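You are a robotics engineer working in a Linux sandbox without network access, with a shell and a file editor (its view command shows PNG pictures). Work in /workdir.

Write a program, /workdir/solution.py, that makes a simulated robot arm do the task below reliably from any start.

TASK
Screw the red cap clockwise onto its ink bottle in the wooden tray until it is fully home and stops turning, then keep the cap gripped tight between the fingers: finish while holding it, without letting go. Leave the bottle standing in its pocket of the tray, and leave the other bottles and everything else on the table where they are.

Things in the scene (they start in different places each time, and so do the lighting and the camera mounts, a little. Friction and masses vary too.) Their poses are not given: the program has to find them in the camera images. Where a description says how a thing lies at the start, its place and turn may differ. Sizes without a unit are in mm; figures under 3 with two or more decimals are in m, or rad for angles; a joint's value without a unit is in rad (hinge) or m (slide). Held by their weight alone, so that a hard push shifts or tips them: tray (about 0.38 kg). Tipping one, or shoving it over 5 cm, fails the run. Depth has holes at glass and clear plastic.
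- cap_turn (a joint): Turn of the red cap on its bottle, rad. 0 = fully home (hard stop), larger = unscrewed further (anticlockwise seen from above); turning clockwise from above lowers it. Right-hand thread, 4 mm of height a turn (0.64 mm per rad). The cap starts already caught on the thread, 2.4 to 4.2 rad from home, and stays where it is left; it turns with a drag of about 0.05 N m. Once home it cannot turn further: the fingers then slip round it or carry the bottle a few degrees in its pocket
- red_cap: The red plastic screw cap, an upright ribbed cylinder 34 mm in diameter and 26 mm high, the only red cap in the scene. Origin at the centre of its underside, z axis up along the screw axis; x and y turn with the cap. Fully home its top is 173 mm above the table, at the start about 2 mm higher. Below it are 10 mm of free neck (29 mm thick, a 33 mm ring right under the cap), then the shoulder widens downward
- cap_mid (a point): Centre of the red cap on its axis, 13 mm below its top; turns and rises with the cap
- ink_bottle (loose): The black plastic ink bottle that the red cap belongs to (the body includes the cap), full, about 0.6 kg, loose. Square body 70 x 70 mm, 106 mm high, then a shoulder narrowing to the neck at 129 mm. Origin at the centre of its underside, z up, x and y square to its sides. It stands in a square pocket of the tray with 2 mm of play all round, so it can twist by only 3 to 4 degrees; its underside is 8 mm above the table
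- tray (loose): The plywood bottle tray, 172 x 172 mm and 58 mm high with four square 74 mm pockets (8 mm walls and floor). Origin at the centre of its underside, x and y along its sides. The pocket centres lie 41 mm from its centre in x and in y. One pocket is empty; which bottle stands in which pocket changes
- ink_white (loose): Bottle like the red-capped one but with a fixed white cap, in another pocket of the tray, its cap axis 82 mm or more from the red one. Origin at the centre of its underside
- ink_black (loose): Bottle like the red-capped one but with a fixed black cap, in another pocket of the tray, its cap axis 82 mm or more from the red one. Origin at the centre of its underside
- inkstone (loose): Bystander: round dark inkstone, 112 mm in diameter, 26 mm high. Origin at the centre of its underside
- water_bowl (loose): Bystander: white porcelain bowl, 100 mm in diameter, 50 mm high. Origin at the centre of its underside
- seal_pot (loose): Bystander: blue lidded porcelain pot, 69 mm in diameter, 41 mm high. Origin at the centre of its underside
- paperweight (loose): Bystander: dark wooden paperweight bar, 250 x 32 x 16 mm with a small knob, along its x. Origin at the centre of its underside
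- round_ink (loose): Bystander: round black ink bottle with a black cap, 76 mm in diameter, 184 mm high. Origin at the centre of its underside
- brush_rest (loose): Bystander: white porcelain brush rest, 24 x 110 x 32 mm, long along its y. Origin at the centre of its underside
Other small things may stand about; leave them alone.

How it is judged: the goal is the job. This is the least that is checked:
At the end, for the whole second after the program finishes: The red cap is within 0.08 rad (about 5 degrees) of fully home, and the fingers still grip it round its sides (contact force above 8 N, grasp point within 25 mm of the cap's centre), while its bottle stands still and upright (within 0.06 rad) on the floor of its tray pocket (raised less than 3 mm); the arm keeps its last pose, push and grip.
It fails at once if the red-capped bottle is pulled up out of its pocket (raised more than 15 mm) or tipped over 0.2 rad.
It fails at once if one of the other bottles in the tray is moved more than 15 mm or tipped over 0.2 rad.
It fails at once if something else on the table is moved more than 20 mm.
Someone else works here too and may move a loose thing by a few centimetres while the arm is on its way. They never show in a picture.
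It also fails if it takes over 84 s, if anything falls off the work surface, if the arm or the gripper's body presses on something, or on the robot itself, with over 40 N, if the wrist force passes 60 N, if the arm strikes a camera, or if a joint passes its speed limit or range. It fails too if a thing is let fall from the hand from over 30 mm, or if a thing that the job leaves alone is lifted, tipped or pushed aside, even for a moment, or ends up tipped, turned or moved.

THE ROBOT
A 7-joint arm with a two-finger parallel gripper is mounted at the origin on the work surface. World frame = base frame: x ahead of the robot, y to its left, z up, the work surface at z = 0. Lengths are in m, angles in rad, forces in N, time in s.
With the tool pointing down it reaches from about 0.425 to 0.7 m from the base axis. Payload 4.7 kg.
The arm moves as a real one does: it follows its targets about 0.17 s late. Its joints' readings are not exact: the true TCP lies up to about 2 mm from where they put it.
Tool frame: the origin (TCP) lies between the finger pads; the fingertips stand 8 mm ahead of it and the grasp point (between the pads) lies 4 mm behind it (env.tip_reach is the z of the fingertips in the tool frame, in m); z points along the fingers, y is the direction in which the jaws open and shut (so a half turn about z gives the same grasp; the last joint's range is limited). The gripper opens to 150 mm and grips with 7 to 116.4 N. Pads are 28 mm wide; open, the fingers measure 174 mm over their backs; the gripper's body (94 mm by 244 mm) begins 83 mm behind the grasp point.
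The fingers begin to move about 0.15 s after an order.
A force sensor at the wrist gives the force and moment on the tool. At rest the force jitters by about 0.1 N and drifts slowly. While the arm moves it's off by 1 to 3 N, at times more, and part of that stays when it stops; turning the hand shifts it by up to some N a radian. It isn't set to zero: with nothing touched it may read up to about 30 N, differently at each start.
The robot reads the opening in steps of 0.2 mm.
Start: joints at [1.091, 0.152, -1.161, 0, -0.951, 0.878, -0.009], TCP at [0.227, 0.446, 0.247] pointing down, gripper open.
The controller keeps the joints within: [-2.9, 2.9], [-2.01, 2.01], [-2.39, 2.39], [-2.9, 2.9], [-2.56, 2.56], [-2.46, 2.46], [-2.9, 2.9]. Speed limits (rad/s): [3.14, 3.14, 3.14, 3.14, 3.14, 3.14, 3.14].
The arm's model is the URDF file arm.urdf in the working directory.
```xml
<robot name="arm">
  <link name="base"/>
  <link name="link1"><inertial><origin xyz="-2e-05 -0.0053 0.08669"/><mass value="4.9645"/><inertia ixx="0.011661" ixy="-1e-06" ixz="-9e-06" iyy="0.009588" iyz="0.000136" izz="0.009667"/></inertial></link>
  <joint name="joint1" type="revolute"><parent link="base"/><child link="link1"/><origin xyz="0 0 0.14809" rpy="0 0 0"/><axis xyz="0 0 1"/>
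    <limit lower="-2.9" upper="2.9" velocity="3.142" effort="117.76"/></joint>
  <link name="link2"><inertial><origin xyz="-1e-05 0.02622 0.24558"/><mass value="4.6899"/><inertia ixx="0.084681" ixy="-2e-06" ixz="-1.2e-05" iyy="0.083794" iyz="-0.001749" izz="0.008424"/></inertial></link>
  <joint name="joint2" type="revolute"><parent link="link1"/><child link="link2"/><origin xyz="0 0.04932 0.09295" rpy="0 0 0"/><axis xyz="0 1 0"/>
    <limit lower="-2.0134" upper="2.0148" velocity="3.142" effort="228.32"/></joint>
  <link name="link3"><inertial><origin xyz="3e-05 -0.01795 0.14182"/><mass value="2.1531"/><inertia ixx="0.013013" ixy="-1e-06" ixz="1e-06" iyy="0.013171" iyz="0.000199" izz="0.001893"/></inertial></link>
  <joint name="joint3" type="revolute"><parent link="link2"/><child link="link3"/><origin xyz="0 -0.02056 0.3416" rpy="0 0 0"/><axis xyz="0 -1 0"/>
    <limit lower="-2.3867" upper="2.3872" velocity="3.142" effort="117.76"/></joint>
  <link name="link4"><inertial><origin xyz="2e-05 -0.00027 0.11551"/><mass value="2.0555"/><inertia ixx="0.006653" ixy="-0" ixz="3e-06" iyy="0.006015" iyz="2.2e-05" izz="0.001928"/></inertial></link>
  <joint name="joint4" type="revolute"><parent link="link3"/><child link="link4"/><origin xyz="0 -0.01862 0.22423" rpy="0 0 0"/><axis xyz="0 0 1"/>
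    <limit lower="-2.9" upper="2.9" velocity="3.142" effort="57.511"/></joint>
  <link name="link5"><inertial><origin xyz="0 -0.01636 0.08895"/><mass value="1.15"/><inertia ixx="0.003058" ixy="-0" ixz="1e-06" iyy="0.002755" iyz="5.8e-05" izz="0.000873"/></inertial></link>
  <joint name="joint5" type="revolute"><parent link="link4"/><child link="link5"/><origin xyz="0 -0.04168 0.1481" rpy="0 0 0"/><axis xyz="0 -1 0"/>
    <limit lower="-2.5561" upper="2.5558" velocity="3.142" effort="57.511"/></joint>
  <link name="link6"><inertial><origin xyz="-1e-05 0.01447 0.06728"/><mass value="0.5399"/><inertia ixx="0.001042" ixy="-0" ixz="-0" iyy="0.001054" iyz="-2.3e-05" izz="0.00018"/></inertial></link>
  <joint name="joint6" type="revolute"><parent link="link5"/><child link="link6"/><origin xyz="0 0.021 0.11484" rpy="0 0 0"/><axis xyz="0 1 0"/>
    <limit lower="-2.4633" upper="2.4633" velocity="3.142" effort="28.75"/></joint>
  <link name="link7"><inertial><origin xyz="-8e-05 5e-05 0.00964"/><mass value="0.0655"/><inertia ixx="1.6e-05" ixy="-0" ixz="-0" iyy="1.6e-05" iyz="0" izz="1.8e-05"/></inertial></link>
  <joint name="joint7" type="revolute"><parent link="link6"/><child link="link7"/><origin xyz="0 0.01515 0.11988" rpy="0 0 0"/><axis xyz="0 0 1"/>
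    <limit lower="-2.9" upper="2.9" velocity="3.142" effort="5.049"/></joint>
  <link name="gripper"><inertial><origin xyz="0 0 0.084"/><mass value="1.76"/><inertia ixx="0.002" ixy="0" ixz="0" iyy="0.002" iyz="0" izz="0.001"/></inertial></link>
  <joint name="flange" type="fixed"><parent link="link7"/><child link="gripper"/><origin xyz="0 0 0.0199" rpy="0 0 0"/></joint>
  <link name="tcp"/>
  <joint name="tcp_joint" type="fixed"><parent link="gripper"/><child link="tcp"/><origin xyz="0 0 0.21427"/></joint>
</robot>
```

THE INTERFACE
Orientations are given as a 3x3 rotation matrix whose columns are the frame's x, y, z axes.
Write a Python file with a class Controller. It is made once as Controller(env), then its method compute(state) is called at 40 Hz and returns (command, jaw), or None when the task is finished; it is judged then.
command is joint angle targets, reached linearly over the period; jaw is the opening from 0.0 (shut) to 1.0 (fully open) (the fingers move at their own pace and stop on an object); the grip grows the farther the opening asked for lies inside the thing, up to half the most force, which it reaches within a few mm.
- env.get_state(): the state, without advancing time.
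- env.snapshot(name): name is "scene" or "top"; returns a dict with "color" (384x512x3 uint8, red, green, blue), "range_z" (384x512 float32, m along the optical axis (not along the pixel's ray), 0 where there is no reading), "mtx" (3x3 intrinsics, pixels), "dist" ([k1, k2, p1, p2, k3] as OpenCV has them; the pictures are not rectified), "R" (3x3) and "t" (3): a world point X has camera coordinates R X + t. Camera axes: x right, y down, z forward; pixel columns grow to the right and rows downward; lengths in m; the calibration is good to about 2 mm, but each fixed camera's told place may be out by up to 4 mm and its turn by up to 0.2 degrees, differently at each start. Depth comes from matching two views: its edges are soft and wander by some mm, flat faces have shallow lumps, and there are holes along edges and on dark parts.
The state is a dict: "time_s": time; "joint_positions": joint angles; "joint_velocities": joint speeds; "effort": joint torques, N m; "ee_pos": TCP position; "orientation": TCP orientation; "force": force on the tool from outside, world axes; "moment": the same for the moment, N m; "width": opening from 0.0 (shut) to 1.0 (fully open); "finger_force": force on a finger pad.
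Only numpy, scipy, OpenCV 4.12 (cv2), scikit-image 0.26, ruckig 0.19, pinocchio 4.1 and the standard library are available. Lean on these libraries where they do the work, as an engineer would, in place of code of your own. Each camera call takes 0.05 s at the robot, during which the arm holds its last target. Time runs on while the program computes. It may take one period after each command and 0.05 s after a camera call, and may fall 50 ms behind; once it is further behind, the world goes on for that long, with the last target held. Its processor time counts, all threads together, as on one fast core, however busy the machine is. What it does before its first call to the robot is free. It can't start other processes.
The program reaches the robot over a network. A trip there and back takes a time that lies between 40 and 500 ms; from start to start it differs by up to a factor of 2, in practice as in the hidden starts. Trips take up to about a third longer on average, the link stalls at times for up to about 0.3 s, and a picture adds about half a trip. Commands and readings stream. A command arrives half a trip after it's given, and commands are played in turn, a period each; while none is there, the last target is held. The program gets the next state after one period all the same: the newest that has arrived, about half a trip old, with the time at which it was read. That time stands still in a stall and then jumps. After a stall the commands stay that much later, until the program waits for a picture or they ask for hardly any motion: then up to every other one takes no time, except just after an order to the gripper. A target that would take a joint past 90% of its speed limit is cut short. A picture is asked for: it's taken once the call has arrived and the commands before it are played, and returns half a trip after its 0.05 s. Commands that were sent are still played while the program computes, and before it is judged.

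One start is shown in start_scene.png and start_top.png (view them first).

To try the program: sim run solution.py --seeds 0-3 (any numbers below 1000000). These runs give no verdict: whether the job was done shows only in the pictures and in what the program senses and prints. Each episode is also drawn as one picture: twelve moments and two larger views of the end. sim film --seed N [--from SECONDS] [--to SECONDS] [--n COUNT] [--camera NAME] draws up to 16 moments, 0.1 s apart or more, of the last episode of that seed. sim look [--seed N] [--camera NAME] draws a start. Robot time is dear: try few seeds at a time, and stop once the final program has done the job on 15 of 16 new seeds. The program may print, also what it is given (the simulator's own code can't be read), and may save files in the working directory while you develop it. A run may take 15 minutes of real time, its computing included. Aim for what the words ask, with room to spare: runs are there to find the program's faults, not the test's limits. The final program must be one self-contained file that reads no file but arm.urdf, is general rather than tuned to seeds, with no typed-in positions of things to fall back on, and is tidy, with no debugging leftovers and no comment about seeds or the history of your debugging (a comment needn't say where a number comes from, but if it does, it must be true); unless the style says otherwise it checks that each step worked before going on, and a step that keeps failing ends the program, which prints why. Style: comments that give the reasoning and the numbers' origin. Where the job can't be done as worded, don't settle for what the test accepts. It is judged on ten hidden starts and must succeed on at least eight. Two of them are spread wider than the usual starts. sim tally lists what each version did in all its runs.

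View /workdir/start_scene.png

View /workdir/start_top.png

```bash
cd /workdir; ls -la; cat arm.urdf | head -60; sim --help; sim run --help; nproc
```

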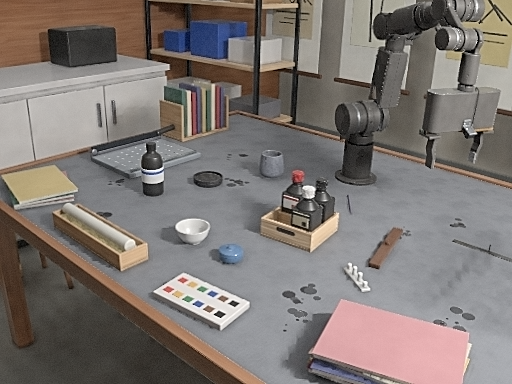

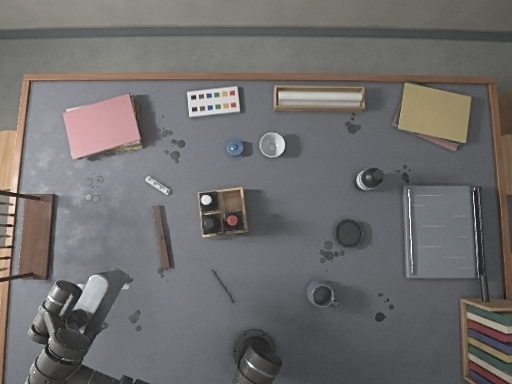

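```text
total 572
drwxr-xr-x  3 agent agent   4096 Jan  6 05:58 .
drwxr-xr-x 23 root  root    4096 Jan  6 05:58 ..
-rw-r--r--  1 agent agent   3478 Jan  1  1970 arm.urdf
drwxr-xr-x  2 agent agent   4096 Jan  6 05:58 pics
-rw-r--r--  1 agent agent 314874 Jan  1  1970 start_scene.png
-rw-r--r--  1 agent agent 252389 Jan  1  1970 start_top.png
<robot name="arm">
  <link name="base"/>
  <link name="link1"><inertial><origin xyz="-2e-05 -0.0053 0.08669"/><mass value="4.9645"/><inertia ixx="0.011661" ixy="-1e-06" ixz="-9e-06" iyy="0.009588" iyz="0.000136" izz="0.009667"/></inertial></link>
  <joint name="joint1" type="revolute"><parent link="base"/><child link="link1"/><origin xyz="0 0 0.14809" rpy="0 0 0"/><axis xyz="0 0 1"/>
    <limit lower="-2.9" upper="2.9" velocity="3.142" effort="117.76"/></joint>
  <link name="link2"><inertial><origin xyz="-1e-05 0.02622 0.24558"/><mass value="4.6899"/><inertia ixx="0.084681" ixy="-2e-06" ixz="-1.2e-05" iyy="0.083794" iyz="-0.001749" izz="0.008424"/></inertial></link>
  <joint name="joint2" type="revolute"><parent link="link1"/><child link="link2"/><origin xyz="0 0.04932 0.09295" rpy="0 0 0"/><axis xyz="0 1 0"/>
    <limit lower="-2.0134" upper="2.0148" velocity="3.142" effort="228.32"/></joint>
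  <link name="link3"><inertial><origin xyz="3e-05 -0.01795 0.14182"/><mass value="2.1531"/><inertia ixx="0.013013" ixy="-1e-06" ixz="1e-06" iyy="0.013171" iyz="0.000199" izz="0.001893"/></inertial></link>
  <joint name="joint3" type="revolute"><parent link="link2"/><child link="link3"/><origin xyz="0 -0.02056 0.3416" rpy="0 0 0"/><axis xyz="0 -1 0"/>
    <limit lower="-2.3867" upper="2.3872" velocity="3.142" effort="117.76"/></joint>
  <link name="link4"><inertial><origin xyz="2e-05 -0.00027 0.11551"/><mass value="2.0555"/><inertia ixx="0.006653" ixy="-0" ixz="3e-06" iyy="0.006015" iyz="2.2e-05" izz="0.001928"/></inertial></link>
  <joint name="joint4" type="revolute"><parent link="link3"/><child link="link4"/><origin xyz="0 -0.01862 0.22423" rpy="0 0 0"/><axis xyz="0 0 1"/>
    <limit lower="-2.9" upper="2.9" velocity="3.142" effort="57.511"/></joint>
  <link name="link5"><inertial><origin xyz="0 -0.01636 0.08895"/><mass value="1.15"/><inertia ixx="0.003058" ixy="-0" ixz="1e-06" iyy="0.002755" iyz="5.8e-05" izz="0.000873"/></inertial></link>
  <joint name="joint5" type="revolute"><parent link="link4"/><child link="link5"/><origin xyz="0 -0.04168 0.1481" rpy="0 0 0"/><axis xyz="0 -1 0"/>
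    <limit lower="-2.5561" upper="2.5558" velocity="3.142" effort="57.511"/></joint>
  <link name="link6"><inertial><origin xyz="-1e-05 0.01447 0.06728"/><mass value="0.5399"/><inertia ixx="0.001042" ixy="-0" ixz="-0" iyy="0.001054" iyz="-2.3e-05" izz="0.00018"/></inertial></link>
  <joint name="joint6" type="revolute"><parent link="link5"/><child link="link6"/><origin xyz="0 0.021 0.11484" rpy="0 0 0"/><axis xyz="0 1 0"/>
    <limit lower="-2.4633" upper="2.4633" velocity="3.142" effort="28.75"/></joint>
  <link name="link7"><inertial><origin xyz="-8e-05 5e-05 0.00964"/><mass value="0.0655"/><inertia ixx="1.6e-05" ixy="-0" ixz="-0" iyy="1.6e-05" iyz="0" izz="1.8e-05"/></inertial></link>
  <joint name="joint7" type="revolute"><parent link="link6"/><child link="link7"/><origin xyz="0 0.01515 0.11988" rpy="0 0 0"/><axis xyz="0 0 1"/>
    <limit lower="-2.9" upper="2.9" velocity="3.142" effort="5.049"/></joint>
  <link name="gripper"><inertial><origin xyz="0 0 0.084"/><mass value="1.76"/><inertia ixx="0.002" ixy="0" ixz="0" iyy="0.002" iyz="0" izz="0.001"/></inertial></link>
  <joint name="flange" type="fixed"><parent link="link7"/><child link="gripper"/><origin xyz="0 0 0.0199" rpy="0 0 0"/></joint>
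  <link name="tcp"/>
  <joint name="tcp_joint" type="fixed"><parent link="gripper"/><child link="tcp"/><origin xyz="0 0 0.21427"/></joint>
</robot>usage: sim [-h] {run,look,film,tally} ...

positional arguments:
  {run,look,film,tally}

options:
  -h, --help            show this help message and exit
usage: sim run [-h] [--seeds SEEDS] [--film] program

positional arguments:
  program

options:
  -h, --help     show this help message and exit
  --seeds SEEDS
  --film
4
```

```bash
cd /workdir; sim look --help; sim film --help; mkdir -p dev; cat > dev/grab.py <<'E'
import numpy as np, pickle, time, os
class Controller:
    def __init__(s, env):
        s.env=env; s.n=0
        st=env.get_state(); print(st, env.tip_reach, [a for a in dir(env) if not a.startswith('_')])
        d={}
        for k in ("top","scene"):
            d[k]=[]
            for i in range(3):
                d[k].append(env.snapshot(k)); print(env.get_state()['time_s'])
        print({k:v for k,v in d['top'][0].items() if k not in('color','range_z')})
        print({k:v for k,v in d['scene'][0].items() if k not in('color','range_z')})
        pickle.dump(d,open('/workdir/dev/snap_%d.pkl'%(int(abs(d['top'][0]['t'][0])*1e7)%100000),'wb'))
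        s.q=st['joint_positions']
    def compute(s,st):
        s.n+=1
        if s.n>4: return None
        print(st['time_s'],st['force'],st['moment'])
        return s.q,1.0
E
sim run dev/grab.py --seeds 0-3; ls dev pics; python -c "import matplotlib; print('mpl')"
```

```text
usage: sim look [-h] [--seed SEED] [--camera CAMERA]

options:
  -h, --help       show this help message and exit
  --seed SEED
  --camera CAMERA
usage: sim film [-h] [--seed SEED] [--from START] [--to STOP] [--n N]
                [--camera CAMERA]

options:
  -h, --help       show this help message and exit
  --seed SEED
  --from START
  --to STOP
  --n N
  --camera CAMERA
seed 0: ran (3.74 s)
  peaks (forces smoothed over 0.04 s; joint_speed as a share of its limit): {'wrist_N': 4.23, 'joint_speed': 0.02}
  printed:
    {'time_s': 0.0, 'joint_positions': array([ 1.08998513,  0.15903438, -1.17165666,  0.00449651, -0.95640002,
            0.87459273, -0.00931203]), 'joint_velocities': array([-0.0007087 , -0.0096048 ,  0.02935524, -0.00039082,  0.0042579 ,
            0.05257901,  0.00020305]), 'effort': array([ -0.06816757, -28.58698197,  22.83433718,  -0.92097994,
             2.71596402,   0.25290346,   0.06837116]), 'ee_pos': array([0.22322965, 0.44214252, 0.2374694 ]), 'orientation': array([[-0.45309863, -0.89136347, -0.01314506],
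           [-0.89123499,  0.45326639, -0.01580445],
           [ 0.02004572,  0.00455436, -0.99978869]]), 'force': array([  3.82300066,   7.21836327, -12.08250074]), 'moment': array([ 0.3304544 , -0.05195557,  0.07118205]), 'finger_force': 0.0, 'width': 0.9998866364363831} 0.008 ['MotionError', 'get_state', 'snapshot', 'tip_reach']
    0.2667
    0.625
    0.975
    1.35
    1.7333
    2.1083
    {'mtx': array([[329.63591684,   0.        , 254.21865496],
           [  0.        , 329.63591684, 189.56877892],
           [  0.        ,   0.        ,   1.        ]]), 'dist': array([-0.04538405,  0.        ,  0.        ,  0.        ,  0.        ]), 'R': array([[-0.00591232, -0.9999806 ,  0.00196194],
           [-0.99245596,  0.00562755, -0.12247241],
           [ 0.12245899, -0.00267124, -0.99246998]]), 't': array([-0.00903761,  0.61442893,  1.22175186])}
    {'mtx': array([[514.72546562,   0.        , 250.93641875],
           [  0.        , 514.72546562, 192.37512801],
           [  0.        ,   0.        ,   1.        ]]), 'dist': array([-0.10786587,  0.        ,  0.        ,  0.        ,  0.        ]), 'R': array([[-0.67138111,  0.7410769 ,  0.00724129],
           [ 0.3077569 ,  0.28767532, -0.90693362],
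           [-0.67419069, -0.60666955, -0.42121131]]), 't': array([ 0.39293369, -0.08643351,  1.98985174])}
    2.1083 [ 4.19342997  8.08136237 -9.67161043] [ 0.39629581 -0.07418392  0.07889974]
    2.1333 [ 4.2091135   8.10949192 -9.5098757 ] [ 0.42072908 -0.06969207  0.07788612]
    2.15 [ 4.21717135  8.16083282 -9.62913838] [ 0.40937635 -0.08851881  0.07878557]
    2.1833 [ 4.11579965  8.17426741 -9.65327629] [ 0.418423   -0.07660893  0.09882555]
seed 1: ran (3.66 s)
  peaks (forces smoothed over 0.04 s; joint_speed as a share of its limit): {'wrist_N': 4.23, 'joint_speed': 0.02}
  printed:
    {'time_s': 0.0, 'joint_positions': array([ 1.09001305,  0.15905997, -1.1716956 ,  0.00446871, -0.95639214,
            0.87466659, -0.00936722]), 'joint_velocities': array([-0.00061104, -0.00935676,  0.03062949,  0.00018697,  0.00434173,
            0.05207205,  0.00039439]), 'effort': array([ -0.05819203, -28.51275444,  22.87002107,  -0.83262035,
             2.78208497,   0.28141203,   0.06720895]), 'ee_pos': array([0.22321136, 0.44211109, 0.2374408 ]), 'orientation': array([[-0.45302945, -0.8913981 , -0.01318106],
           [-0.89126721,  0.45319853, -0.01593292],
           [ 0.02017622,  0.00452976, -0.99978618]]), 'force': array([ 1.03917168, -6.97376815, -3.11812634]), 'moment': array([ 0.00904681, -0.05097483,  0.09635815]), 'finger_force': 0.0, 'width': 0.9998866364363831} 0.008 ['MotionError', 'get_state', 'snapshot', 'tip_reach']
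    0.25
    0.6083
    0.9583
    1.3417
    1.7083
    2.05
    {'mtx': array([[329.63591684,   0.        , 254.21865496],
           [  0.        , 329.63591684, 189.56877892],
           [  0.        ,   0.        ,   1.        ]]), 'dist': array([-0.04538405,  0.        ,  0.        ,  0.        ,  0.        ]), 'R': array([[-2.00979856e-02, -9.99795537e-01, -2.22581036e-03],
           [-9.91169610e-01,  2.02163385e-02, -1.31050004e-01],
           [ 1.31068207e-01, -4.27685502e-04, -9.91373261e-01]]), 't': array([0.01244822, 0.61288786, 1.24082537])}
    {'mtx': array([[514.72546562,   0.        , 250.93641875],
           [  0.        , 514.72546562, 192.37512801],
           [  0.        ,   0.        ,   1.        ]]), 'dist': array([-0.10786587,  0.        ,  0.        ,  0.        ,  0.        ]), 'R': array([[-0.65879859,  0.75228686,  0.00699183],
           [ 0.30372121,  0.27445684, -0.9123743 ],
           [-0.68828616, -0.59894734, -0.40929726]]), 't': array([ 0.38011554, -0.09110524,  1.96980034])}
    2.05 [ 1.37344181 -6.17295316 -0.04725085] [ 0.056624   -0.07508991  0.10036995]
    2.075 [ 1.40544207 -6.32920872 -0.30358289] [ 0.07139911 -0.06206633  0.10361089]
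    2.1 [ 1.38332079 -6.27619238 -0.11501574] [ 0.05184067 -0.06695195  0.07982158]
    2.1167 [ 1.33181651 -6.27499025 -0.17341797] [ 0.06320889 -0.07591291  0.08830304]
seed 2: ran (3.84 s)
  peaks (forces smoothed over 0.04 s; joint_speed as a share of its limit): {'wrist_N': 4.23, 'joint_speed': 0.02}
  printed:
    {'time_s': 0.0, 'joint_positions': array([ 1.09005063,  0.15906092, -1.17167764,  0.0044939 , -0.95642251,
            0.87468899, -0.00934861]), 'joint_velocities': array([ 0.00037553, -0.00909028,  0.03030863, -0.00087773,  0.00425929,
            0.05173126,  0.00018794]), 'effort': array([-6.95066654e-02, -2.85808869e+01,  2.27590821e+01, -9.21789583e-01,
            2.73629945e+00,  2.57941173e-01, -1.19176647e-02]), 'ee_pos': array([0.22317816, 0.4421114 , 0.23744591]), 'orientation': array([[-0.45300623, -0.89140935, -0.01321854],
           [-0.89127821,  0.45317616, -0.01595393],
           [ 0.02021181,  0.00455417, -0.99978535]]), 'force': array([ -0.28699315,  -2.58155944, -10.3934369 ]), 'moment': array([-0.06575993, -0.129489  ,  0.03232388]), 'finger_force': 0.0, 'width': 0.9998866364363831} 0.008 ['MotionError', 'get_state', 'snapshot', 'tip_reach']
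    0.2583
    0.6667
    1.0417
    1.4333
    1.8333
    2.2
    {'mtx': array([[329.63591684,   0.        , 254.21865496],
           [  0.        , 329.63591684, 189.56877892],
           [  0.        ,   0.        ,   1.        ]]), 'dist': array([-0.04538405,  0.        ,  0.        ,  0.        ,  0.        ]), 'R': array([[ 0.01484274, -0.99954389,  0.02630014],
           [-0.99191353, -0.01803496, -0.12562761],
           [ 0.12604463, -0.0242228 , -0.9917288 ]]), 't': array([-0.02280704,  0.61644271,  1.24580491])}
    {'mtx': array([[514.72546562,   0.        , 250.93641875],
           [  0.        , 514.72546562, 192.37512801],
           [  0.        ,   0.        ,   1.        ]]), 'dist': array([-0.10786587,  0.        ,  0.        ,  0.        ,  0.        ]), 'R': array([[-0.66723433,  0.744452  , -0.02428106],
           [ 0.32316258,  0.2599643 , -0.90993654],
           [-0.67109187, -0.61498763, -0.41403613]]), 't': array([ 0.4164801 , -0.10200305,  1.99830184])}
    2.2 [-0.09743043 -2.10585361 -7.75710838] [ 0.00693179 -0.16365202  0.02724803]
    2.225 [-0.08631256 -2.15013328 -7.72484572] [ 0.00468534 -0.15860403  0.02914245]
    2.25 [-0.20873055 -2.20631014 -7.65837588] [-0.00035129 -0.16989957  0.04926155]
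    2.2667 [ 0.02033323 -2.16068407 -7.53271041] [ 0.00155952 -0.16591747  0.04043282]
seed 3: ran (3.36 s)
  peaks (forces smoothed over 0.04 s; joint_speed as a share of its limit): {'wrist_N': 4.23, 'joint_speed': 0.02}
  printed:
    {'time_s': 0.0, 'joint_positions': array([ 1.09002355,  0.1590559 , -1.17170553,  0.00449073, -0.95635456,
            0.87465187, -0.00933981]), 'joint_velocities': array([ 2.68994800e-05, -8.95846593e-03,  2.97765701e-02, -7.22224949e-04,
            3.93570687e-03,  5.11586996e-02,  1.00839504e-04]), 'effort': array([ 5.85363802e-03, -2.85491892e+01,  2.27978355e+01, -9.89578090e-01,
            2.73436966e+00,  3.01024702e-01,  8.27005598e-02]), 'ee_pos': array([0.22320652, 0.44213383, 0.23744124]), 'orientation': array([[-0.45304011, -0.89139272, -0.01317835],
           [-0.89126284,  0.4532089 , -0.01588206],
           [ 0.0201297 ,  0.00455017, -0.99978702]]), 'force': array([3.43516696, 0.05400144, 0.45325677]), 'moment': array([-0.00520996, -0.04483772,  0.0163909 ]), 'finger_force': 0.0, 'width': 0.9998866364363831} 0.008 ['MotionError', 'get_state', 'snapshot', 'tip_reach']
    0.2083
    0.5333
    0.8333
    1.1417
    1.4583
    1.7667
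    {'mtx': array([[329.63591684,   0.        , 254.21865496],
           [  0.        , 329.63591684, 189.56877892],
           [  0.        ,   0.        ,   1.        ]]), 'dist': array([-0.04538405,  0.        ,  0.        ,  0.        ,  0.        ]), 'R': array([[ 0.02325296, -0.99969309, -0.0085456 ],
           [-0.99495504, -0.02230665, -0.09781047],
           [ 0.09758983,  0.01077687, -0.99516837]]), 't': array([0.00192779, 0.59431427, 1.2628298 ])}
    {'mtx': array([[514.72546562,   0.        , 250.93641875],
           [  0.        , 514.72546562, 192.37512801],
           [  0.        ,   0.        ,   1.        ]]), 'dist': array([-0.10786587,  0.        ,  0.        ,  0.        ,  0.        ]), 'R': array([[-0.66689452,  0.74511957, -0.00696553],
           [ 0.31460847,  0.27308149, -0.90909186],
           [-0.67547998, -0.6084598 , -0.41653748]]), 't': array([ 0.41329138, -0.0950863 ,  1.99107878])}
    1.7667 [3.57949581 0.34432557 2.86936691] [ 0.06692353 -0.07910782  0.02843549]
    1.7917 [3.62938886 0.30186973 2.66156662] [ 0.05990921 -0.06506876  0.02639115]
    1.825 [3.6105199  0.35740742 2.90404928] [ 0.09012553 -0.07102508  0.02550762]
    1.8333 [3.56464318 0.23529315 3.00257712] [ 0.05231576 -0.06858717  0.02927145]
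seed 0 drawn, picture: /workdir/pics/film_4_0.png
seed 1 drawn, picture: /workdir/pics/film_4_1.png
seed 2 drawn, picture: /workdir/pics/film_4_2.png
seed 3 drawn, picture: /workdir/pics/film_4_3.png
4 run
dev:
grab.py
snap_19277.pkl
snap_24482.pkl
snap_28070.pkl
snap_90376.pkl

pics:
film_4_0.png
film_4_1.png
film_4_2.png
film_4_3.png
Traceback (most recent call last):
  File "<string>", line 1, in <module>
    import matplotlib; print('mpl')
    ^^^^^^^^^^^^^^^^^
ModuleNotFoundError: No module named 'matplotlib'
```

```bash
cd /workdir; cat > dev/v.py <<'E'
import pickle,glob,cv2,numpy as np
rows=[]
for f in sorted(glob.glob('dev/snap_*.pkl')):
    d=pickle.load(open(f,'rb')); row=[]
    for k in('top','scene'):
        s=d[k][0]; c=s['color']; z=s['range_z']
        v,u=np.mgrid[:384,:512]
        n=cv2.undistortPoints(np.stack([u,v],-1).reshape(-1,1,2).astype(float),s['mtx'],s['dist']).reshape(384,512,2)
        P=(np.dstack([n*z[...,None],z])-s['t'])@s['R']
        r=c.astype(int); m=(r[...,0]>1.6*r[...,1])&(r[...,0]>1.5*r[...,2])&(r[...,0]>70)&(abs(P[...,2]-.165)<.025)&(P[...,0]>.25)&(P[...,0]<.8)&(abs(P[...,1])<.4)&(z>0)
        print(f,k,m.sum(),np.median(P[m],0),-s['R'].T@s['t'])
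        cu,cv=int(np.median(u[m])),int(np.median(v[m]))+(15 if k=='scene' else 0)
        w=45
        row.append(cv2.resize(c[cv-w:cv+w,cu-w:cu+w,::-1],None,fx=4,fy=4,interpolation=cv2.INTER_NEAREST))
        h=cv2.applyColorMap(np.clip(P[...,2]/.2*255,0,255).astype(np.uint8),cv2.COLORMAP_TURBO);h[z==0]=0
        row.append(cv2.resize(h[cv-w:cv+w,cu-w:cu+w],None,fx=4,fy=4,interpolation=cv2.INTER_NEAREST))
    rows.append(np.hstack(row))
cv2.imwrite('dev/v.png',np.vstack(rows))
E
python dev/v.py
```

View /workdir/dev/v.png

View /workdir/pics/film_4_1.png

```text
dev/snap_19277.pkl top 45 [ 0.44316056 -0.12266483  0.17526876] [0.4680318  0.00157501 1.31487491]
dev/snap_19277.pkl scene 57 [ 0.45054355 -0.11650165  0.16206229] [1.65047057 0.9295062  0.74579555]
dev/snap_24482.pkl top 55 [0.39578324 0.22198619 0.17737906] [4.45093253e-01 5.86004847e-04 1.31046775e+00]
dev/snap_24482.pkl scene 82 [0.40916213 0.22817652 0.15492832] [1.63387648 0.9188552  0.7204541 ]
dev/snap_28070.pkl top 50 [ 0.48909424 -0.15816297  0.17833967] [0.45476936 0.01849777 1.31354266]
dev/snap_28070.pkl scene 55 [ 0.49192363 -0.14797789  0.15299698] [1.65189751 0.94539862 0.74466544]
dev/snap_90376.pkl top 63 [0.49781253 0.04281034 0.17740598] [ 0.46012572 -0.00923157  1.28782037]
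dev/snap_90376.pkl scene 88 [0.49671235 0.04739597 0.16623531] [1.63194829 0.94085316 0.75691325]
```

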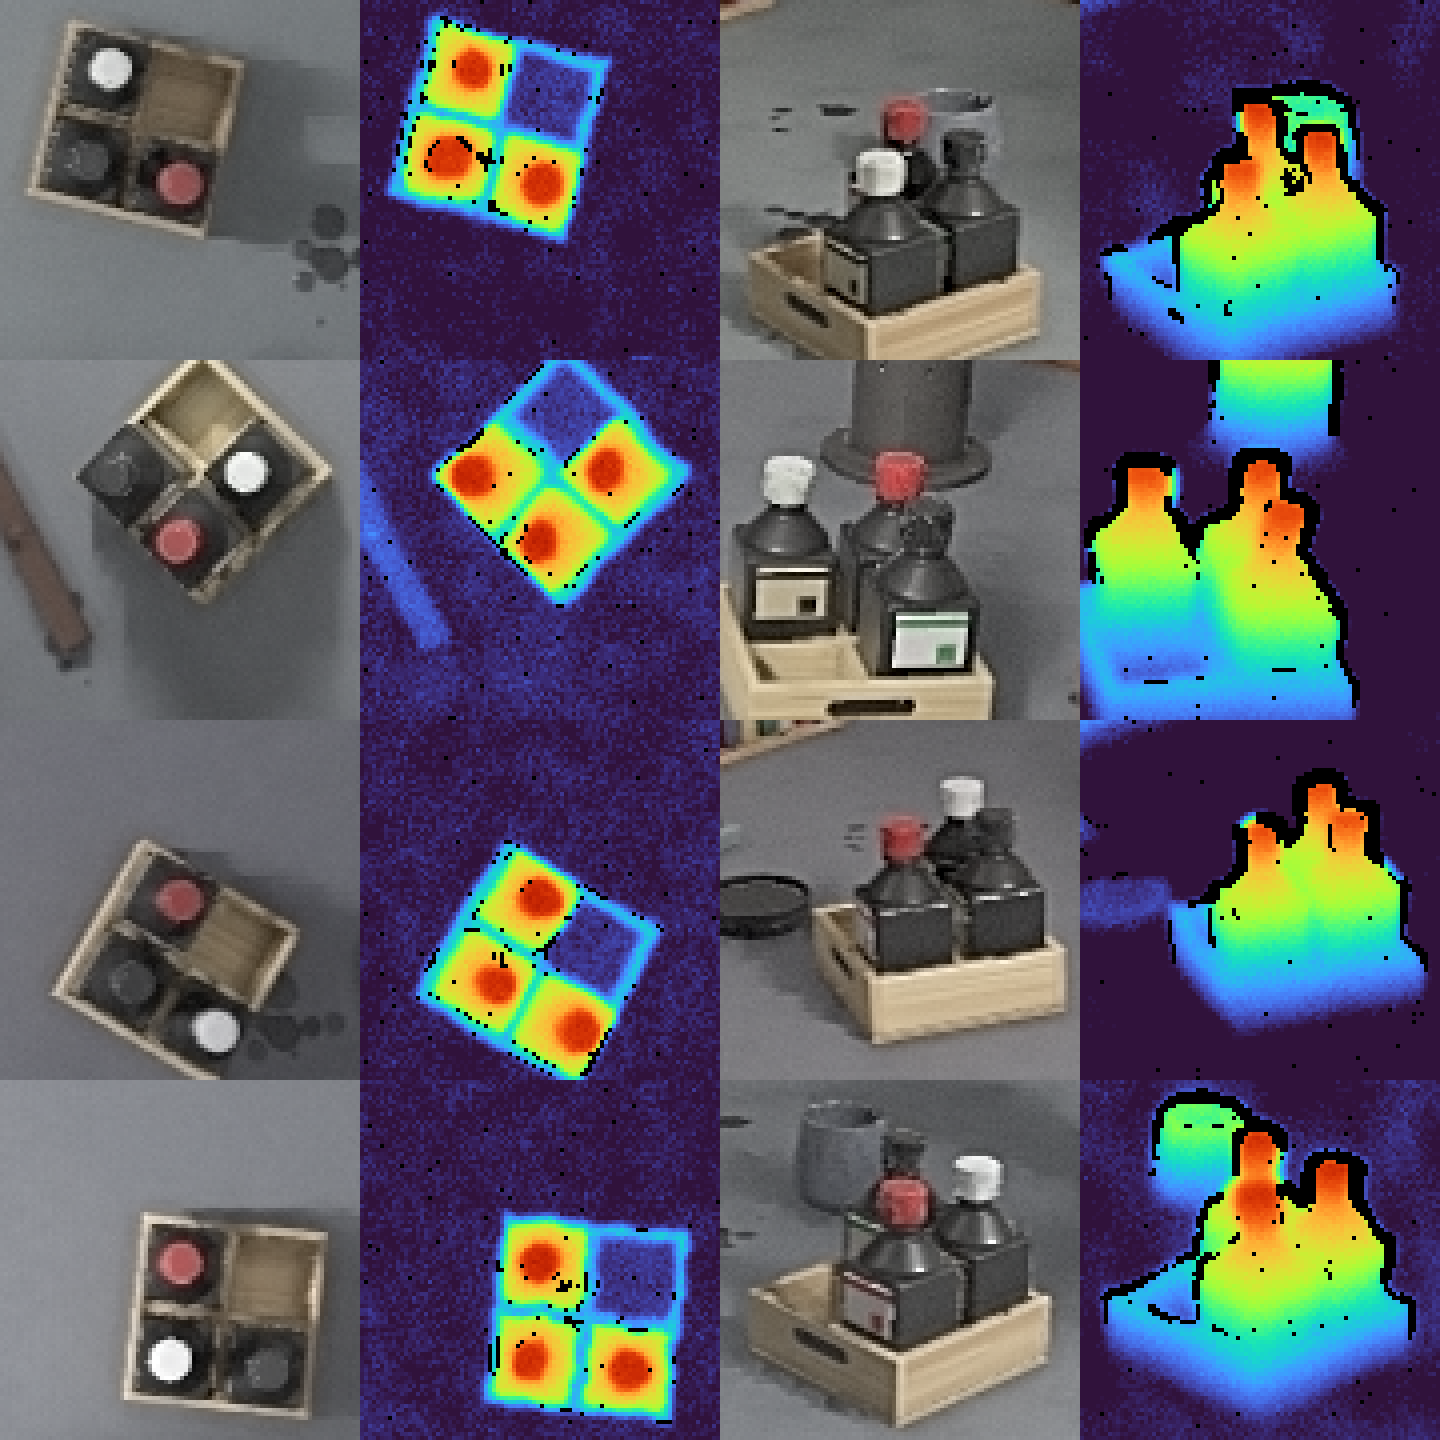

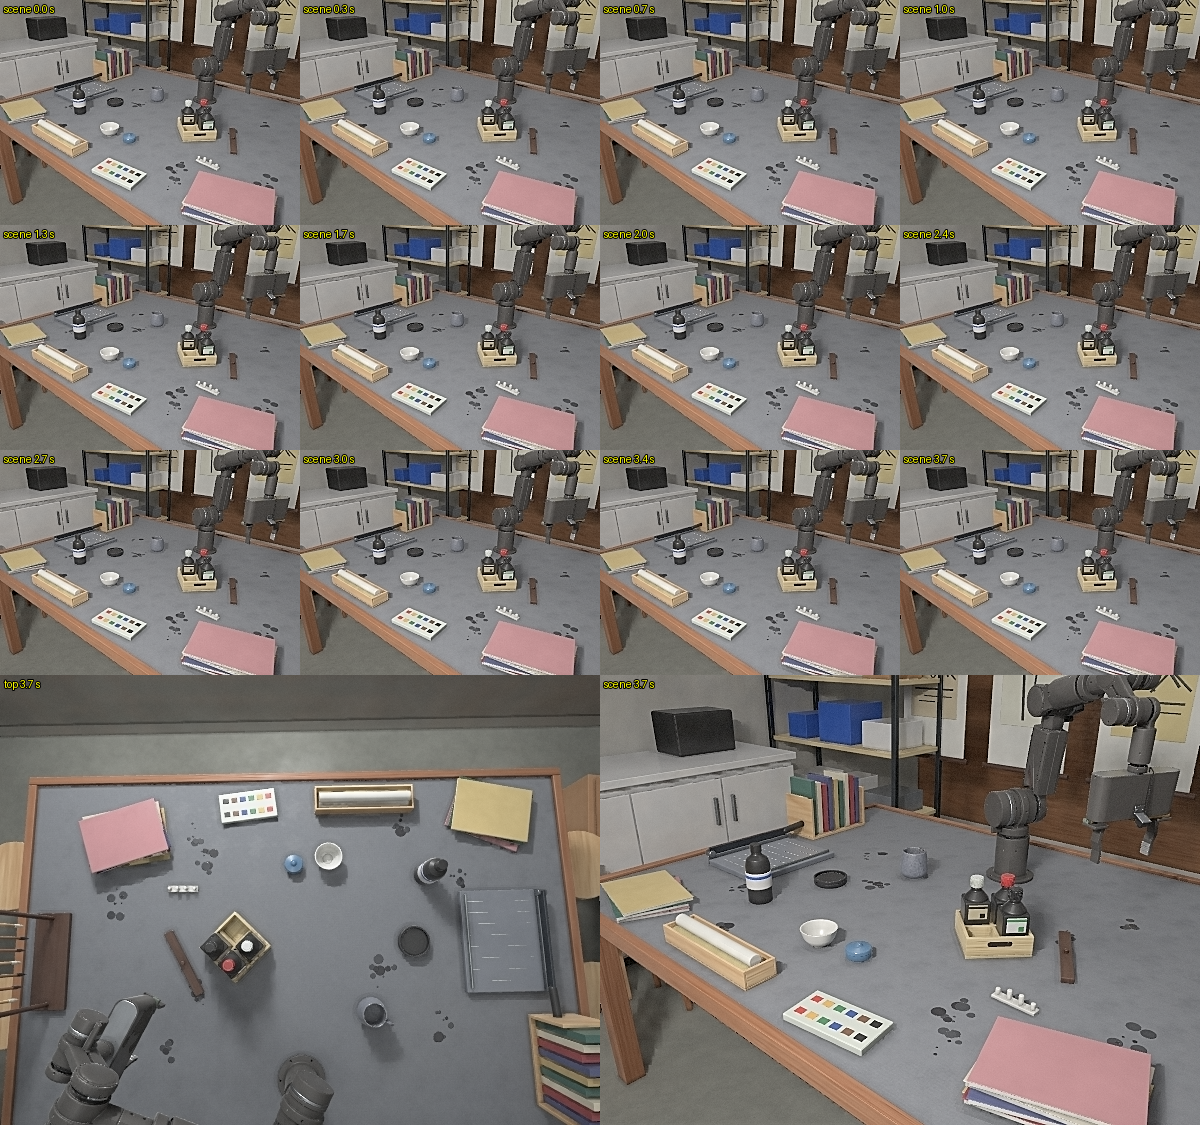

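```bash
cd /workdir; cat > solution.py <<'E'
"""Screw the red cap home on its ink bottle and finish holding it."""
import cv2
import numpy as np
import pinocchio as pin
import ruckig

DT = 1 / 40
JAW_SPAN = 0.150
CAP_DIAMETER = 0.034
CAP_MID_Z = 0.162
PITCH = 0.004 / (2 * np.pi)
GRASP_Z = 0.163
HOVER_Z = 0.198
TRAVEL_Z = 0.27
CLEAR_OPENING = 0.066
WRIST_START, WRIST_END = -2.75, 2.75


class Failure(Exception):
    pass


def pixel_rays(shot, pixels):
    """World directions through the pixels, scaled to unit depth along the optical axis."""
    flat = cv2.undistortPoints(np.asarray(pixels, float).reshape(-1, 1, 2), shot["mtx"], shot["dist"])
    return np.c_[flat.reshape(-1, 2), np.ones(len(flat))] @ shot["R"]


def camera_position(shot):
    return -shot["R"].T @ shot["t"]


def red_blobs(shot):
    rgb = shot["color"].astype(np.float32)
    redness = (rgb[..., 0] - rgb[..., 1:].max(axis=2)) / (rgb[..., 0] + 20)
    mask = (redness > 0.2) & (rgb[..., 1] - rgb[..., 2] < 0.15 * rgb[..., 0])
    count, labels, stats, centres = cv2.connectedComponentsWithStats(mask.astype(np.uint8))
    for i in range(1, count):
        x, y, w, h, area = stats[i]
        if 20 <= area <= 400:
            depth = shot["range_z"][y:y + h, x:x + w][labels[y:y + h, x:x + w] == i]
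            yield centres[i], area, depth[depth > 0]


def cap_from_top(shot):
    eye, best = camera_position(shot), None
    for centre, area, depth in red_blobs(shot):
        if len(depth) < 5:
            continue
        ray = pixel_rays(shot, centre)[0]
        z = np.median(depth)
        top = eye + z * ray
        diameter = 2 * np.sqrt(area / np.pi) * z / shot["mtx"][0, 0]
        misfit = max(abs(top[2] - 0.175) / 0.025, abs(diameter - CAP_DIAMETER) / 0.012)
        if misfit < 1 and 0.25 < np.hypot(*top[:2]) < 0.8 and (best is None or misfit < best[0]):
            best = misfit, eye + ray * (CAP_MID_Z - eye[2]) / ray[2]
    return None if best is None else best[1]


def cap_from_side(shot, near):
    eye, best = camera_position(shot), None
    for centre, area, _ in red_blobs(shot):
        ray = pixel_rays(shot, centre)[0]
        point = eye + ray * (CAP_MID_Z - eye[2]) / ray[2]
        gap = np.linalg.norm(point - near)
        if gap < 0.06 and (best is None or gap < best[0]):
            best = gap, point
    return None if best is None else best[1]


class Arm:
    def __init__(self, posture):
        self.model = pin.buildModelFromUrdf("arm.urdf")
        self.data = self.model.createData()
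        self.tcp = self.model.getFrameId("tcp")
        self.posture = posture

    def pose(self, q):
        pin.framesForwardKinematics(self.model, self.data, q)
        return self.data.oMf[self.tcp].copy()

    def solve(self, position, wrist):
        q = self.posture.copy()
        q[0], q[3], q[6] = np.arctan2(position[1], position[0]), 0, wrist
        free = [0, 1, 2, 4, 5]
        for _ in range(40):
            pose = self.pose(q)
            error = np.r_[position - pose.translation, np.cross(pose.rotation[:, 2], [0, 0, -1])]
            if np.linalg.norm(error) < 1e-6:
                return q
            jacobian = pin.computeFrameJacobian(self.model, self.data, q, self.tcp, pin.LOCAL_WORLD_ALIGNED)
            q[free] += np.clip(np.linalg.lstsq(jacobian[:5, free], error[:5], rcond=1e-4)[0], -0.3, 0.3)
        raise Failure(f"cannot reach {position}")


class Controller:
    def __init__(self, env):
        self.env = env
        self.arm = Arm(np.array([1.091, 0.152, -1.161, 0, -0.951, 0.878, -0.009]))
        self.q = self.arm.posture.copy()
        self.trim = np.zeros(7)
        self.opening = JAW_SPAN
        self.state = None
        self.steps = self.run()

    def compute(self, state):
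        self.state = state
        try:
            next(self.steps)
        except StopIteration:
            return None
        return self.q + self.trim, self.opening / JAW_SPAN

    def wait(self, t):
        for _ in range(round(t / DT)):
            yield

    def move(self, goal, speed=1.0):
        inp, traj = ruckig.InputParameter(7), ruckig.Trajectory(7)
        inp.current_position, inp.target_position = self.q, goal
        inp.max_velocity = [speed] * 6 + [1.8]
        inp.max_acceleration = [2 * speed] * 6 + [4]
        inp.max_jerk = [10 * speed] * 6 + [20]
        inp.synchronization = ruckig.Synchronization.Phase
        ruckig.Ruckig(7).calculate(inp, traj)
        for t in np.arange(DT, traj.duration + DT, DT):
            self.q = np.array(traj.at_time(min(t, traj.duration))[0])
            yield
E
cat > dev/exp1.py <<'E'
exec(open('/workdir/solution.py').read()) if False else None
E
cp solution.py dev/exp1.py; cat >> dev/exp1.py <<'E'
    def run(self):
        top=self.env.snapshot('top'); sc=self.env.snapshot('scene')
        cap=cap_from_top(top); print(cap, cap_from_side(sc,cap))
        self.ph='go'; self.opening=CLEAR_OPENING
        w=WRIST_START+np.pi/2
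        yield from self.move(self.arm.solve(np.r_[cap[:2],TRAVEL_Z],w))
        yield from self.move(self.arm.solve(np.r_[cap[:2],HOVER_Z+.015],w),.3)
        self.ph='hover'
        yield from self.wait(2.5)
        print('err',self.q-self.state['joint_positions'])
        self.trim+=self.q-self.state['joint_positions']
        yield from self.wait(1.5)
        print('err',self.q-self.state['joint_positions'])
        c2=cap_from_side(self.env.snapshot('scene'),cap); print(c2)
        if c2 is None or np.linalg.norm(c2-cap_from_side(sc,cap))>.01: return
        self.ph='down'
        p=np.r_[cap[:2],GRASP_Z]
        yield from self.move(self.arm.solve(p,w),.1)
        for k,w in enumerate((w,WRIST_START)):
            self.ph='pos'
            yield from self.move(self.arm.solve(p,w),.1)
            yield from self.wait(1.2)
            F=[]
            for i in range(12): F.append(self.state['force']); yield
            f0=np.mean(F,0); y=self.state['orientation'][:,1]
            self.ph='touch%d'%k
            self.opening=.056; n=0
            while n<3 and self.opening>.030:
                self.opening-=.008*DT; yield
                f=(self.state['force']-f0)@y
                n=n+1 if abs(f)>.6 and self.state['width']*.15<.055 else 0
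                if n==1: w1=self.state['width']*.15; s=np.sign(f)
            print('touch',w1,s)
            p=p+s*y*(w1-.034)/2; p[2]=GRASP_Z
            self.opening=.056
            yield from self.wait(.8)
        self.ph='pos'
        yield from self.move(self.arm.solve(p,w),.1)
        yield from self.wait(1.2)
        self.ph='grip'; self.opening=.038
        yield from self.wait(1)
        while self.opening>.0335:
            self.opening-=.002*DT; yield
        yield from self.wait(1.2)
        self.ph='turn'; m0=self.state['moment'][2]; n=0
        while w<WRIST_END and n<25:
            w+=.4*DT; p[2]-=PITCH*.4*DT; self.q=self.arm.solve(p,w); yield
            n+= abs(self.state['moment'][2]-m0)>.17
        self.ph='hold'
        yield from self.wait(1.5)
        self.ph='tight'
        while self.opening>.029:
            self.opening-=.002*DT; yield
        yield from self.wait(1)
Base=Controller
class Controller(Base):
    log=[]; ph=''
    def compute(s,st):
        r=Base.compute(s,st)
        s.log.append(dict(st,ph=s.ph,q=s.q.copy(),op=s.opening))
        if r is None:
            import pickle; pickle.dump(s.log,open('/workdir/dev/log.pkl','wb'))
        return r
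E
sim run dev/exp1.py --seeds 0
cat > dev/p.py <<'E'
import pickle,sys,numpy as np
np.set_printoptions(precision=2,suppress=True,linewidth=200,formatter={'float':lambda x:'%7.2f'%x})
L=pickle.load(open(sys.argv[1],'rb')); st=int(sys.argv[2]); a=float(sys.argv[3]) if len(sys.argv)>3 else 0; b=float(sys.argv[4]) if len(sys.argv)>4 else 99
for l in L[::st]:
    if a<=l['time_s']<=b: print('%5.2f %-7s'%(l['time_s'],l['ph'][:7]),l['ee_pos']*1e3,'q7 %5.2f %5.2f'%(l['q'][6],l['joint_positions'][6]),'w %5.1f %5.1f ff %5.1f'%(l['op']*1e3,l['width']*150,l['finger_force']),l['force'],'M %6.2f %6.2f %6.3f e7 %6.3f'%(*l['moment'],l['effort'][6]))
E
python dev/p.py dev/log.pkl 8
```

```text
seed 0: stopped at 0.73 s: the program stopped with an error, or used up its computing time (0.73 s)
  peaks (forces smoothed over 0.04 s; joint_speed as a share of its limit): {'wrist_N': 4.23, 'joint_speed': 0.02}
  printed:
    Traceback (most recent call last):
      File "/workdir/dev/exp1.py", line 187, in compute
        r=Base.compute(s,st)
      File "/workdir/dev/exp1.py", line 109, in compute
        next(self.steps)
        ~~~~^^^^^^^^^^^^
      File "/workdir/dev/exp1.py", line 131, in run
        cap=cap_from_top(top); print(cap, cap_from_side(sc,cap))
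                                          ~~~~~~~~~~~~~^^^^^^^^
      File "/workdir/dev/exp1.py", line 65, in cap_from_side
        gap = np.linalg.norm(point - near)
                             ~~~~~~^~~~~~
    TypeError: unsupported operand type(s) for -: 'float' and 'NoneType'
1 run
Traceback (most recent call last):
  File "/workdir/dev/p.py", line 3, in <module>
    L=pickle.load(open(sys.argv[1],'rb')); st=int(sys.argv[2]); a=float(sys.argv[3]) if len(sys.argv)>3 else 0; b=float(sys.argv[4]) if len(sys.argv)>4 else 99
                  ~~~~^^^^^^^^^^^^^^^^^^
FileNotFoundError: [Errno 2] No such file or directory: 'dev/log.pkl'
```

```bash
cd /workdir; cat > dev/t.py <<'E'
import sys; sys.path.insert(0,'.')
import pickle,glob
from solution import *
np.set_printoptions(precision=4,suppress=True,linewidth=200)
for f in sorted(glob.glob('dev/snap_*.pkl')):
    d=pickle.load(open(f,'rb')); s=d['top'][0]
    for c,a,z in red_blobs(s):
        if len(z):
            p=camera_position(s)+np.median(z)*pixel_rays(s,c)[0]
            if p[2]>.1 and p[0]>.2:
                print(f,c,a,p,2*np.sqrt(a/np.pi)*np.median(z)/s['mtx'][0,0])
                u,v=c.round().astype(int); print(s['color'][v,u-8:u+9].T)
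    print(cap_from_top(s))
E
python dev/t.py
```

```text
dev/snap_19277.pkl [292.6387 230.5677] 155 [ 0.441  -0.1227  0.1616] 0.048743656557451734
[[ 34  35  97 157 165 167 148 147 144 147 144 145 132  91  46  68  83]
 [ 25  17  66 112 109 103  81  80  78  82  82  89  85  57  25  57  78]
 [ 25  17  66 112 109 103  82  80  78  83  82  89  85  57  23  55  76]]
None
dev/snap_24482.pkl [189.1925 248.8758] 161 [0.395  0.2302 0.1521] 0.04958991613308291
[[ 36  43  75 137 172 159 163 165 164 165 167 166 184 111  73  51  48]
 [ 29  27  45  90 110  87  88  89  88  87  90  91 117  59  38  31  39]
 [ 27  26  44  89 109  87  87  89  88  87  89  91 117  59  38  31  39]]
None
dev/snap_28070.pkl [297.1727 221.8129] 139 [ 0.4901 -0.1608  0.1667] 0.04625663561992965
[[ 71  92 129 141 143 147 134 137 140 135 135 133 122  92  65  58  57]
 [ 63  76 100  98  88  84  67  68  71  68  72  76  76  59  43  44  47]
 [ 64  77 101  99  90  85  68  69  72  69  73  77  76  58  41  39  38]]
None
dev/snap_90376.pkl [237.8562 219.2125] 160 [0.4979 0.0444 0.1552] 0.04886649759808718
[[ 84  93 124 185 206 191 175 174 175 175 171 167 170 126  49  58  60]
 [ 68  68  84 127 134 110  90  88  89  90  90  94 110  82  23  44  52]
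 [ 62  65  83 127 134 110  91  89  90  91  91  94 110  82  22  42  49]]
None
```

```bash
cd /workdir; cat > dev/patch.py <<'E'
import re
new='''def red_blobs(shot):
    """Yield (centre pixel, area in pixels, valid depths) of each small red patch."""
    red, green, blue = shot["color"].astype(np.float32).transpose(2, 0, 1)
    # Red over green and blue alike; wood has far more green than blue and drops out.
    excess = red - np.maximum(green, blue) - np.abs(green - blue)
    count, labels, stats, _ = cv2.connectedComponentsWithStats((excess > 18).astype(np.uint8))
    for i in range(1, count):
        x, y, w, h, area = stats[i]
        if not 20 <= area <= 600:
            continue
        box = np.s_[y:y + h, x:x + w]
        strength = np.where(labels[box] == i, excess[box], 0)
        # Colour bleeds a pixel or two past an edge; the edge itself is at half strength.
        level = np.percentile(strength[strength > 0], 80)
        inside = strength > level / 2
        moments = cv2.moments(np.clip(strength / level - 0.3, 0, 0.4))
        centre = np.array([x + moments["m10"] / moments["m00"], y + moments["m01"] / moments["m00"]])
        depth = shot["range_z"][box][inside]
        yield centre, inside.sum(), depth[depth > 0]


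'''
for f in('solution.py','dev/exp1.py'):
    s=open(f).read(); a=s.index('def red_blobs'); b=s.index('def cap_from_top'); open(f,'w').write(s[:a]+new+s[b:])
E
python dev/patch.py; cat > dev/t.py <<'E'
import sys; sys.path.insert(0,'.')
import pickle,glob,time
from solution import *
np.set_printoptions(precision=4,suppress=True,linewidth=200)
for f in sorted(glob.glob('dev/snap_*.pkl')):
    d=pickle.load(open(f,'rb')); s=d['top'][0]
    for c,a,z in red_blobs(s):
        if len(z):
            p=camera_position(s)+np.median(z)*pixel_rays(s,c)[0]
            print(f,c,a,p,2*np.sqrt(a/np.pi)*np.median(z)/s['mtx'][0,0])
    for i in range(3):
        t=time.time();c=cap_from_top(d['top'][i]); print('   ',c,cap_from_side(d['scene'][i],c),time.time()-t)
A=Arm(np.array([1.091, 0.152, -1.161, 0, -0.951, 0.878, -0.009]))
for r in(.3,.35,.4,.5,.6,.65,.7,.75):
  for z in (.163,.27):
    try: print(r,z,A.solve(np.array([r,0,z]),0))
    except Failure as e: print(e)
E
python dev/t.py
```

```text
dev/snap_19277.pkl [235.6889  86.7835] 26 [1.0166 0.1014 0.0186] 0.023470187022373037
dev/snap_19277.pkl [236.7208  98.8813] 24 [0.9667 0.0959 0.0143] 0.022538719081746247
dev/snap_19277.pkl [447.1477 139.9659] 88 [ 0.8166 -0.7663  0.013 ] 0.04243117898684547
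dev/snap_19277.pkl [292.5841 230.5386] 94 [ 0.4414 -0.1213  0.1725] 0.0375988906614059
dev/snap_19277.pkl [488.9225 327.6157] 310 [ 0.1161 -0.8164  0.1534] 0.06706528088892362
dev/snap_19277.pkl [488.3767 371.4315] 290 [-0.0364 -0.8173  0.147 ] 0.06436400151186147
    [ 0.4411 -0.1225  0.162 ] [ 0.4419 -0.1178  0.162 ] 0.008501529693603516
    [ 0.4412 -0.1226  0.162 ] [ 0.4418 -0.1179  0.162 ] 0.007178544998168945
    [ 0.4412 -0.1225  0.162 ] [ 0.4421 -0.1178  0.162 ] 0.006951808929443359
dev/snap_24482.pkl [300.15  77.35] 20 [ 1.0857 -0.2015  0.0138] 0.020965516077717336
dev/snap_24482.pkl [130.087   80.6087] 23 [1.0876 0.5113 0.0168] 0.02243297618396058
dev/snap_24482.pkl [225.5393  95.1024] 22 [1.0108 0.1103 0.0203] 0.021725716476488795
dev/snap_24482.pkl [227.0437 106.9014] 21 [0.9593 0.1045 0.0208] 0.021112484245258384
dev/snap_24482.pkl [440.3519 140.537 ] 54 [ 0.8045 -0.7696  0.0123] 0.03356689024239203
dev/snap_24482.pkl [189.1801 248.7129] 102 [0.3964 0.2262 0.1722] 0.03878686460329569
dev/snap_24482.pkl [488.5134 322.7987] 314 [ 0.1137 -0.8079  0.1443] 0.06751550394520832
dev/snap_24482.pkl [490.7091 367.2238] 294 [-0.0367 -0.8049  0.1431] 0.0642423386643155
    [0.396  0.2283 0.162 ] [0.4118 0.2281 0.162 ] 0.008068561553955078
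    [0.396  0.2283 0.162 ] [0.4118 0.2281 0.162 ] 0.00742650032043457
    [0.396  0.2283 0.162 ] [0.4118 0.2281 0.162 ] 0.007537126541137695
dev/snap_28070.pkl [226.8531  92.1821] 31 [1.0204 0.1055 0.0225] 0.0257215578097982
dev/snap_28070.pkl [228.1294 104.224 ] 32 [0.9684 0.0988 0.0229] 0.02600131626322533
dev/snap_28070.pkl [433.6    144.3231] 65 [ 0.8235 -0.7581  0.0147] 0.03735166127499486
dev/snap_28070.pkl [296.6651 221.6366] 91 [ 0.4904 -0.1576  0.1754] 0.03714407979470241
dev/snap_28070.pkl [483.7125 329.4326] 391 [ 0.1248 -0.8129  0.1759] 0.07491744511826222
dev/snap_28070.pkl [482.3383 373.0481] 340 [-0.0309 -0.8186  0.1532] 0.07005242565819733
    [ 0.4908 -0.1597  0.162 ] [ 0.4974 -0.1424  0.162 ] 0.007248878479003906
    [ 0.4908 -0.1597  0.162 ] [ 0.4975 -0.1424  0.162 ] 0.007136821746826172
    [ 0.4909 -0.1597  0.162 ] [ 0.4974 -0.1424  0.162 ] 0.007125377655029297
dev/snap_90376.pkl [224.754   90.8928] 33 [1.0187 0.104  0.0209] 0.026063693015431908
dev/snap_90376.pkl [226.0136 103.0752] 36 [0.9671 0.0986 0.0209] 0.027093158473749133
dev/snap_90376.pkl [437.5854 138.8943] 123 [ 0.8197 -0.7552  0.0123] 0.049807074481961075
dev/snap_90376.pkl [237.6182 219.2113] 98 [0.4973 0.0443 0.1742] 0.03760241767326764
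dev/snap_90376.pkl [488.7851 328.4816] 332 [ 0.1167 -0.8132  0.1474] 0.06810632834064416
dev/snap_90376.pkl [487.7156 372.2466] 285 [-0.0362 -0.8138  0.129 ] 0.0630757886273247
    [0.4977 0.0449 0.162 ] [0.4774 0.0369 0.162 ] 0.007344484329223633
    [0.4977 0.0449 0.162 ] [0.4774 0.0368 0.162 ] 0.0074236392974853516
    [0.4977 0.0448 0.162 ] [0.4775 0.0369 0.162 ] 0.007198333740234375
0.3 0.163 [-0.0154 -0.3625 -1.7761  0.     -1.2447  0.4833  0.    ]
0.3 0.27 [-0.0154 -0.3497 -1.5101  0.     -1.2628  0.7184  0.    ]
0.35 0.163 [-0.0132 -0.2311 -1.6877  0.     -1.1523  0.5327  0.    ]
0.35 0.27 [-0.0132 -0.2331 -1.4408  0.     -1.1533  0.7806  0.    ]
0.4 0.163 [-0.0115 -0.1028 -1.5888  0.     -1.0641  0.5915  0.    ]
0.4 0.27 [-0.0115 -0.1096 -1.3505  0.     -1.0665  0.8342  0.    ]
0.5 0.163 [-0.0092  0.1547 -1.3496  0.     -0.9161  0.7212  0.    ]
0.5 0.27 [-0.0092  0.1587 -1.0988  0.     -0.9582  0.9259  0.    ]
0.6 0.163 [-0.0077  0.4305 -1.032   0.     -0.8159  0.8632  0.    ]
0.6 0.27 [-0.0077  0.4509 -0.7667  0.     -0.8351  1.0889  0.    ]
0.65 0.163 [-0.0071  0.5798 -0.842   0.     -0.7512  0.9687  0.    ]
0.65 0.27 [-0.0071  0.6129 -0.5708  0.     -0.7152  1.2428  0.    ]
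0.7 0.163 [-0.0066  0.7468 -0.6201  0.     -0.6555  1.1193  0.    ]
0.7 0.27 [-0.0066  0.8161 -0.3138  0.     -0.5272  1.4845  0.    ]
0.75 0.163 [-0.0061  0.9589 -0.3322  0.     -0.4814  1.3691  0.    ]
cannot reach [0.75 0.   0.27]
```

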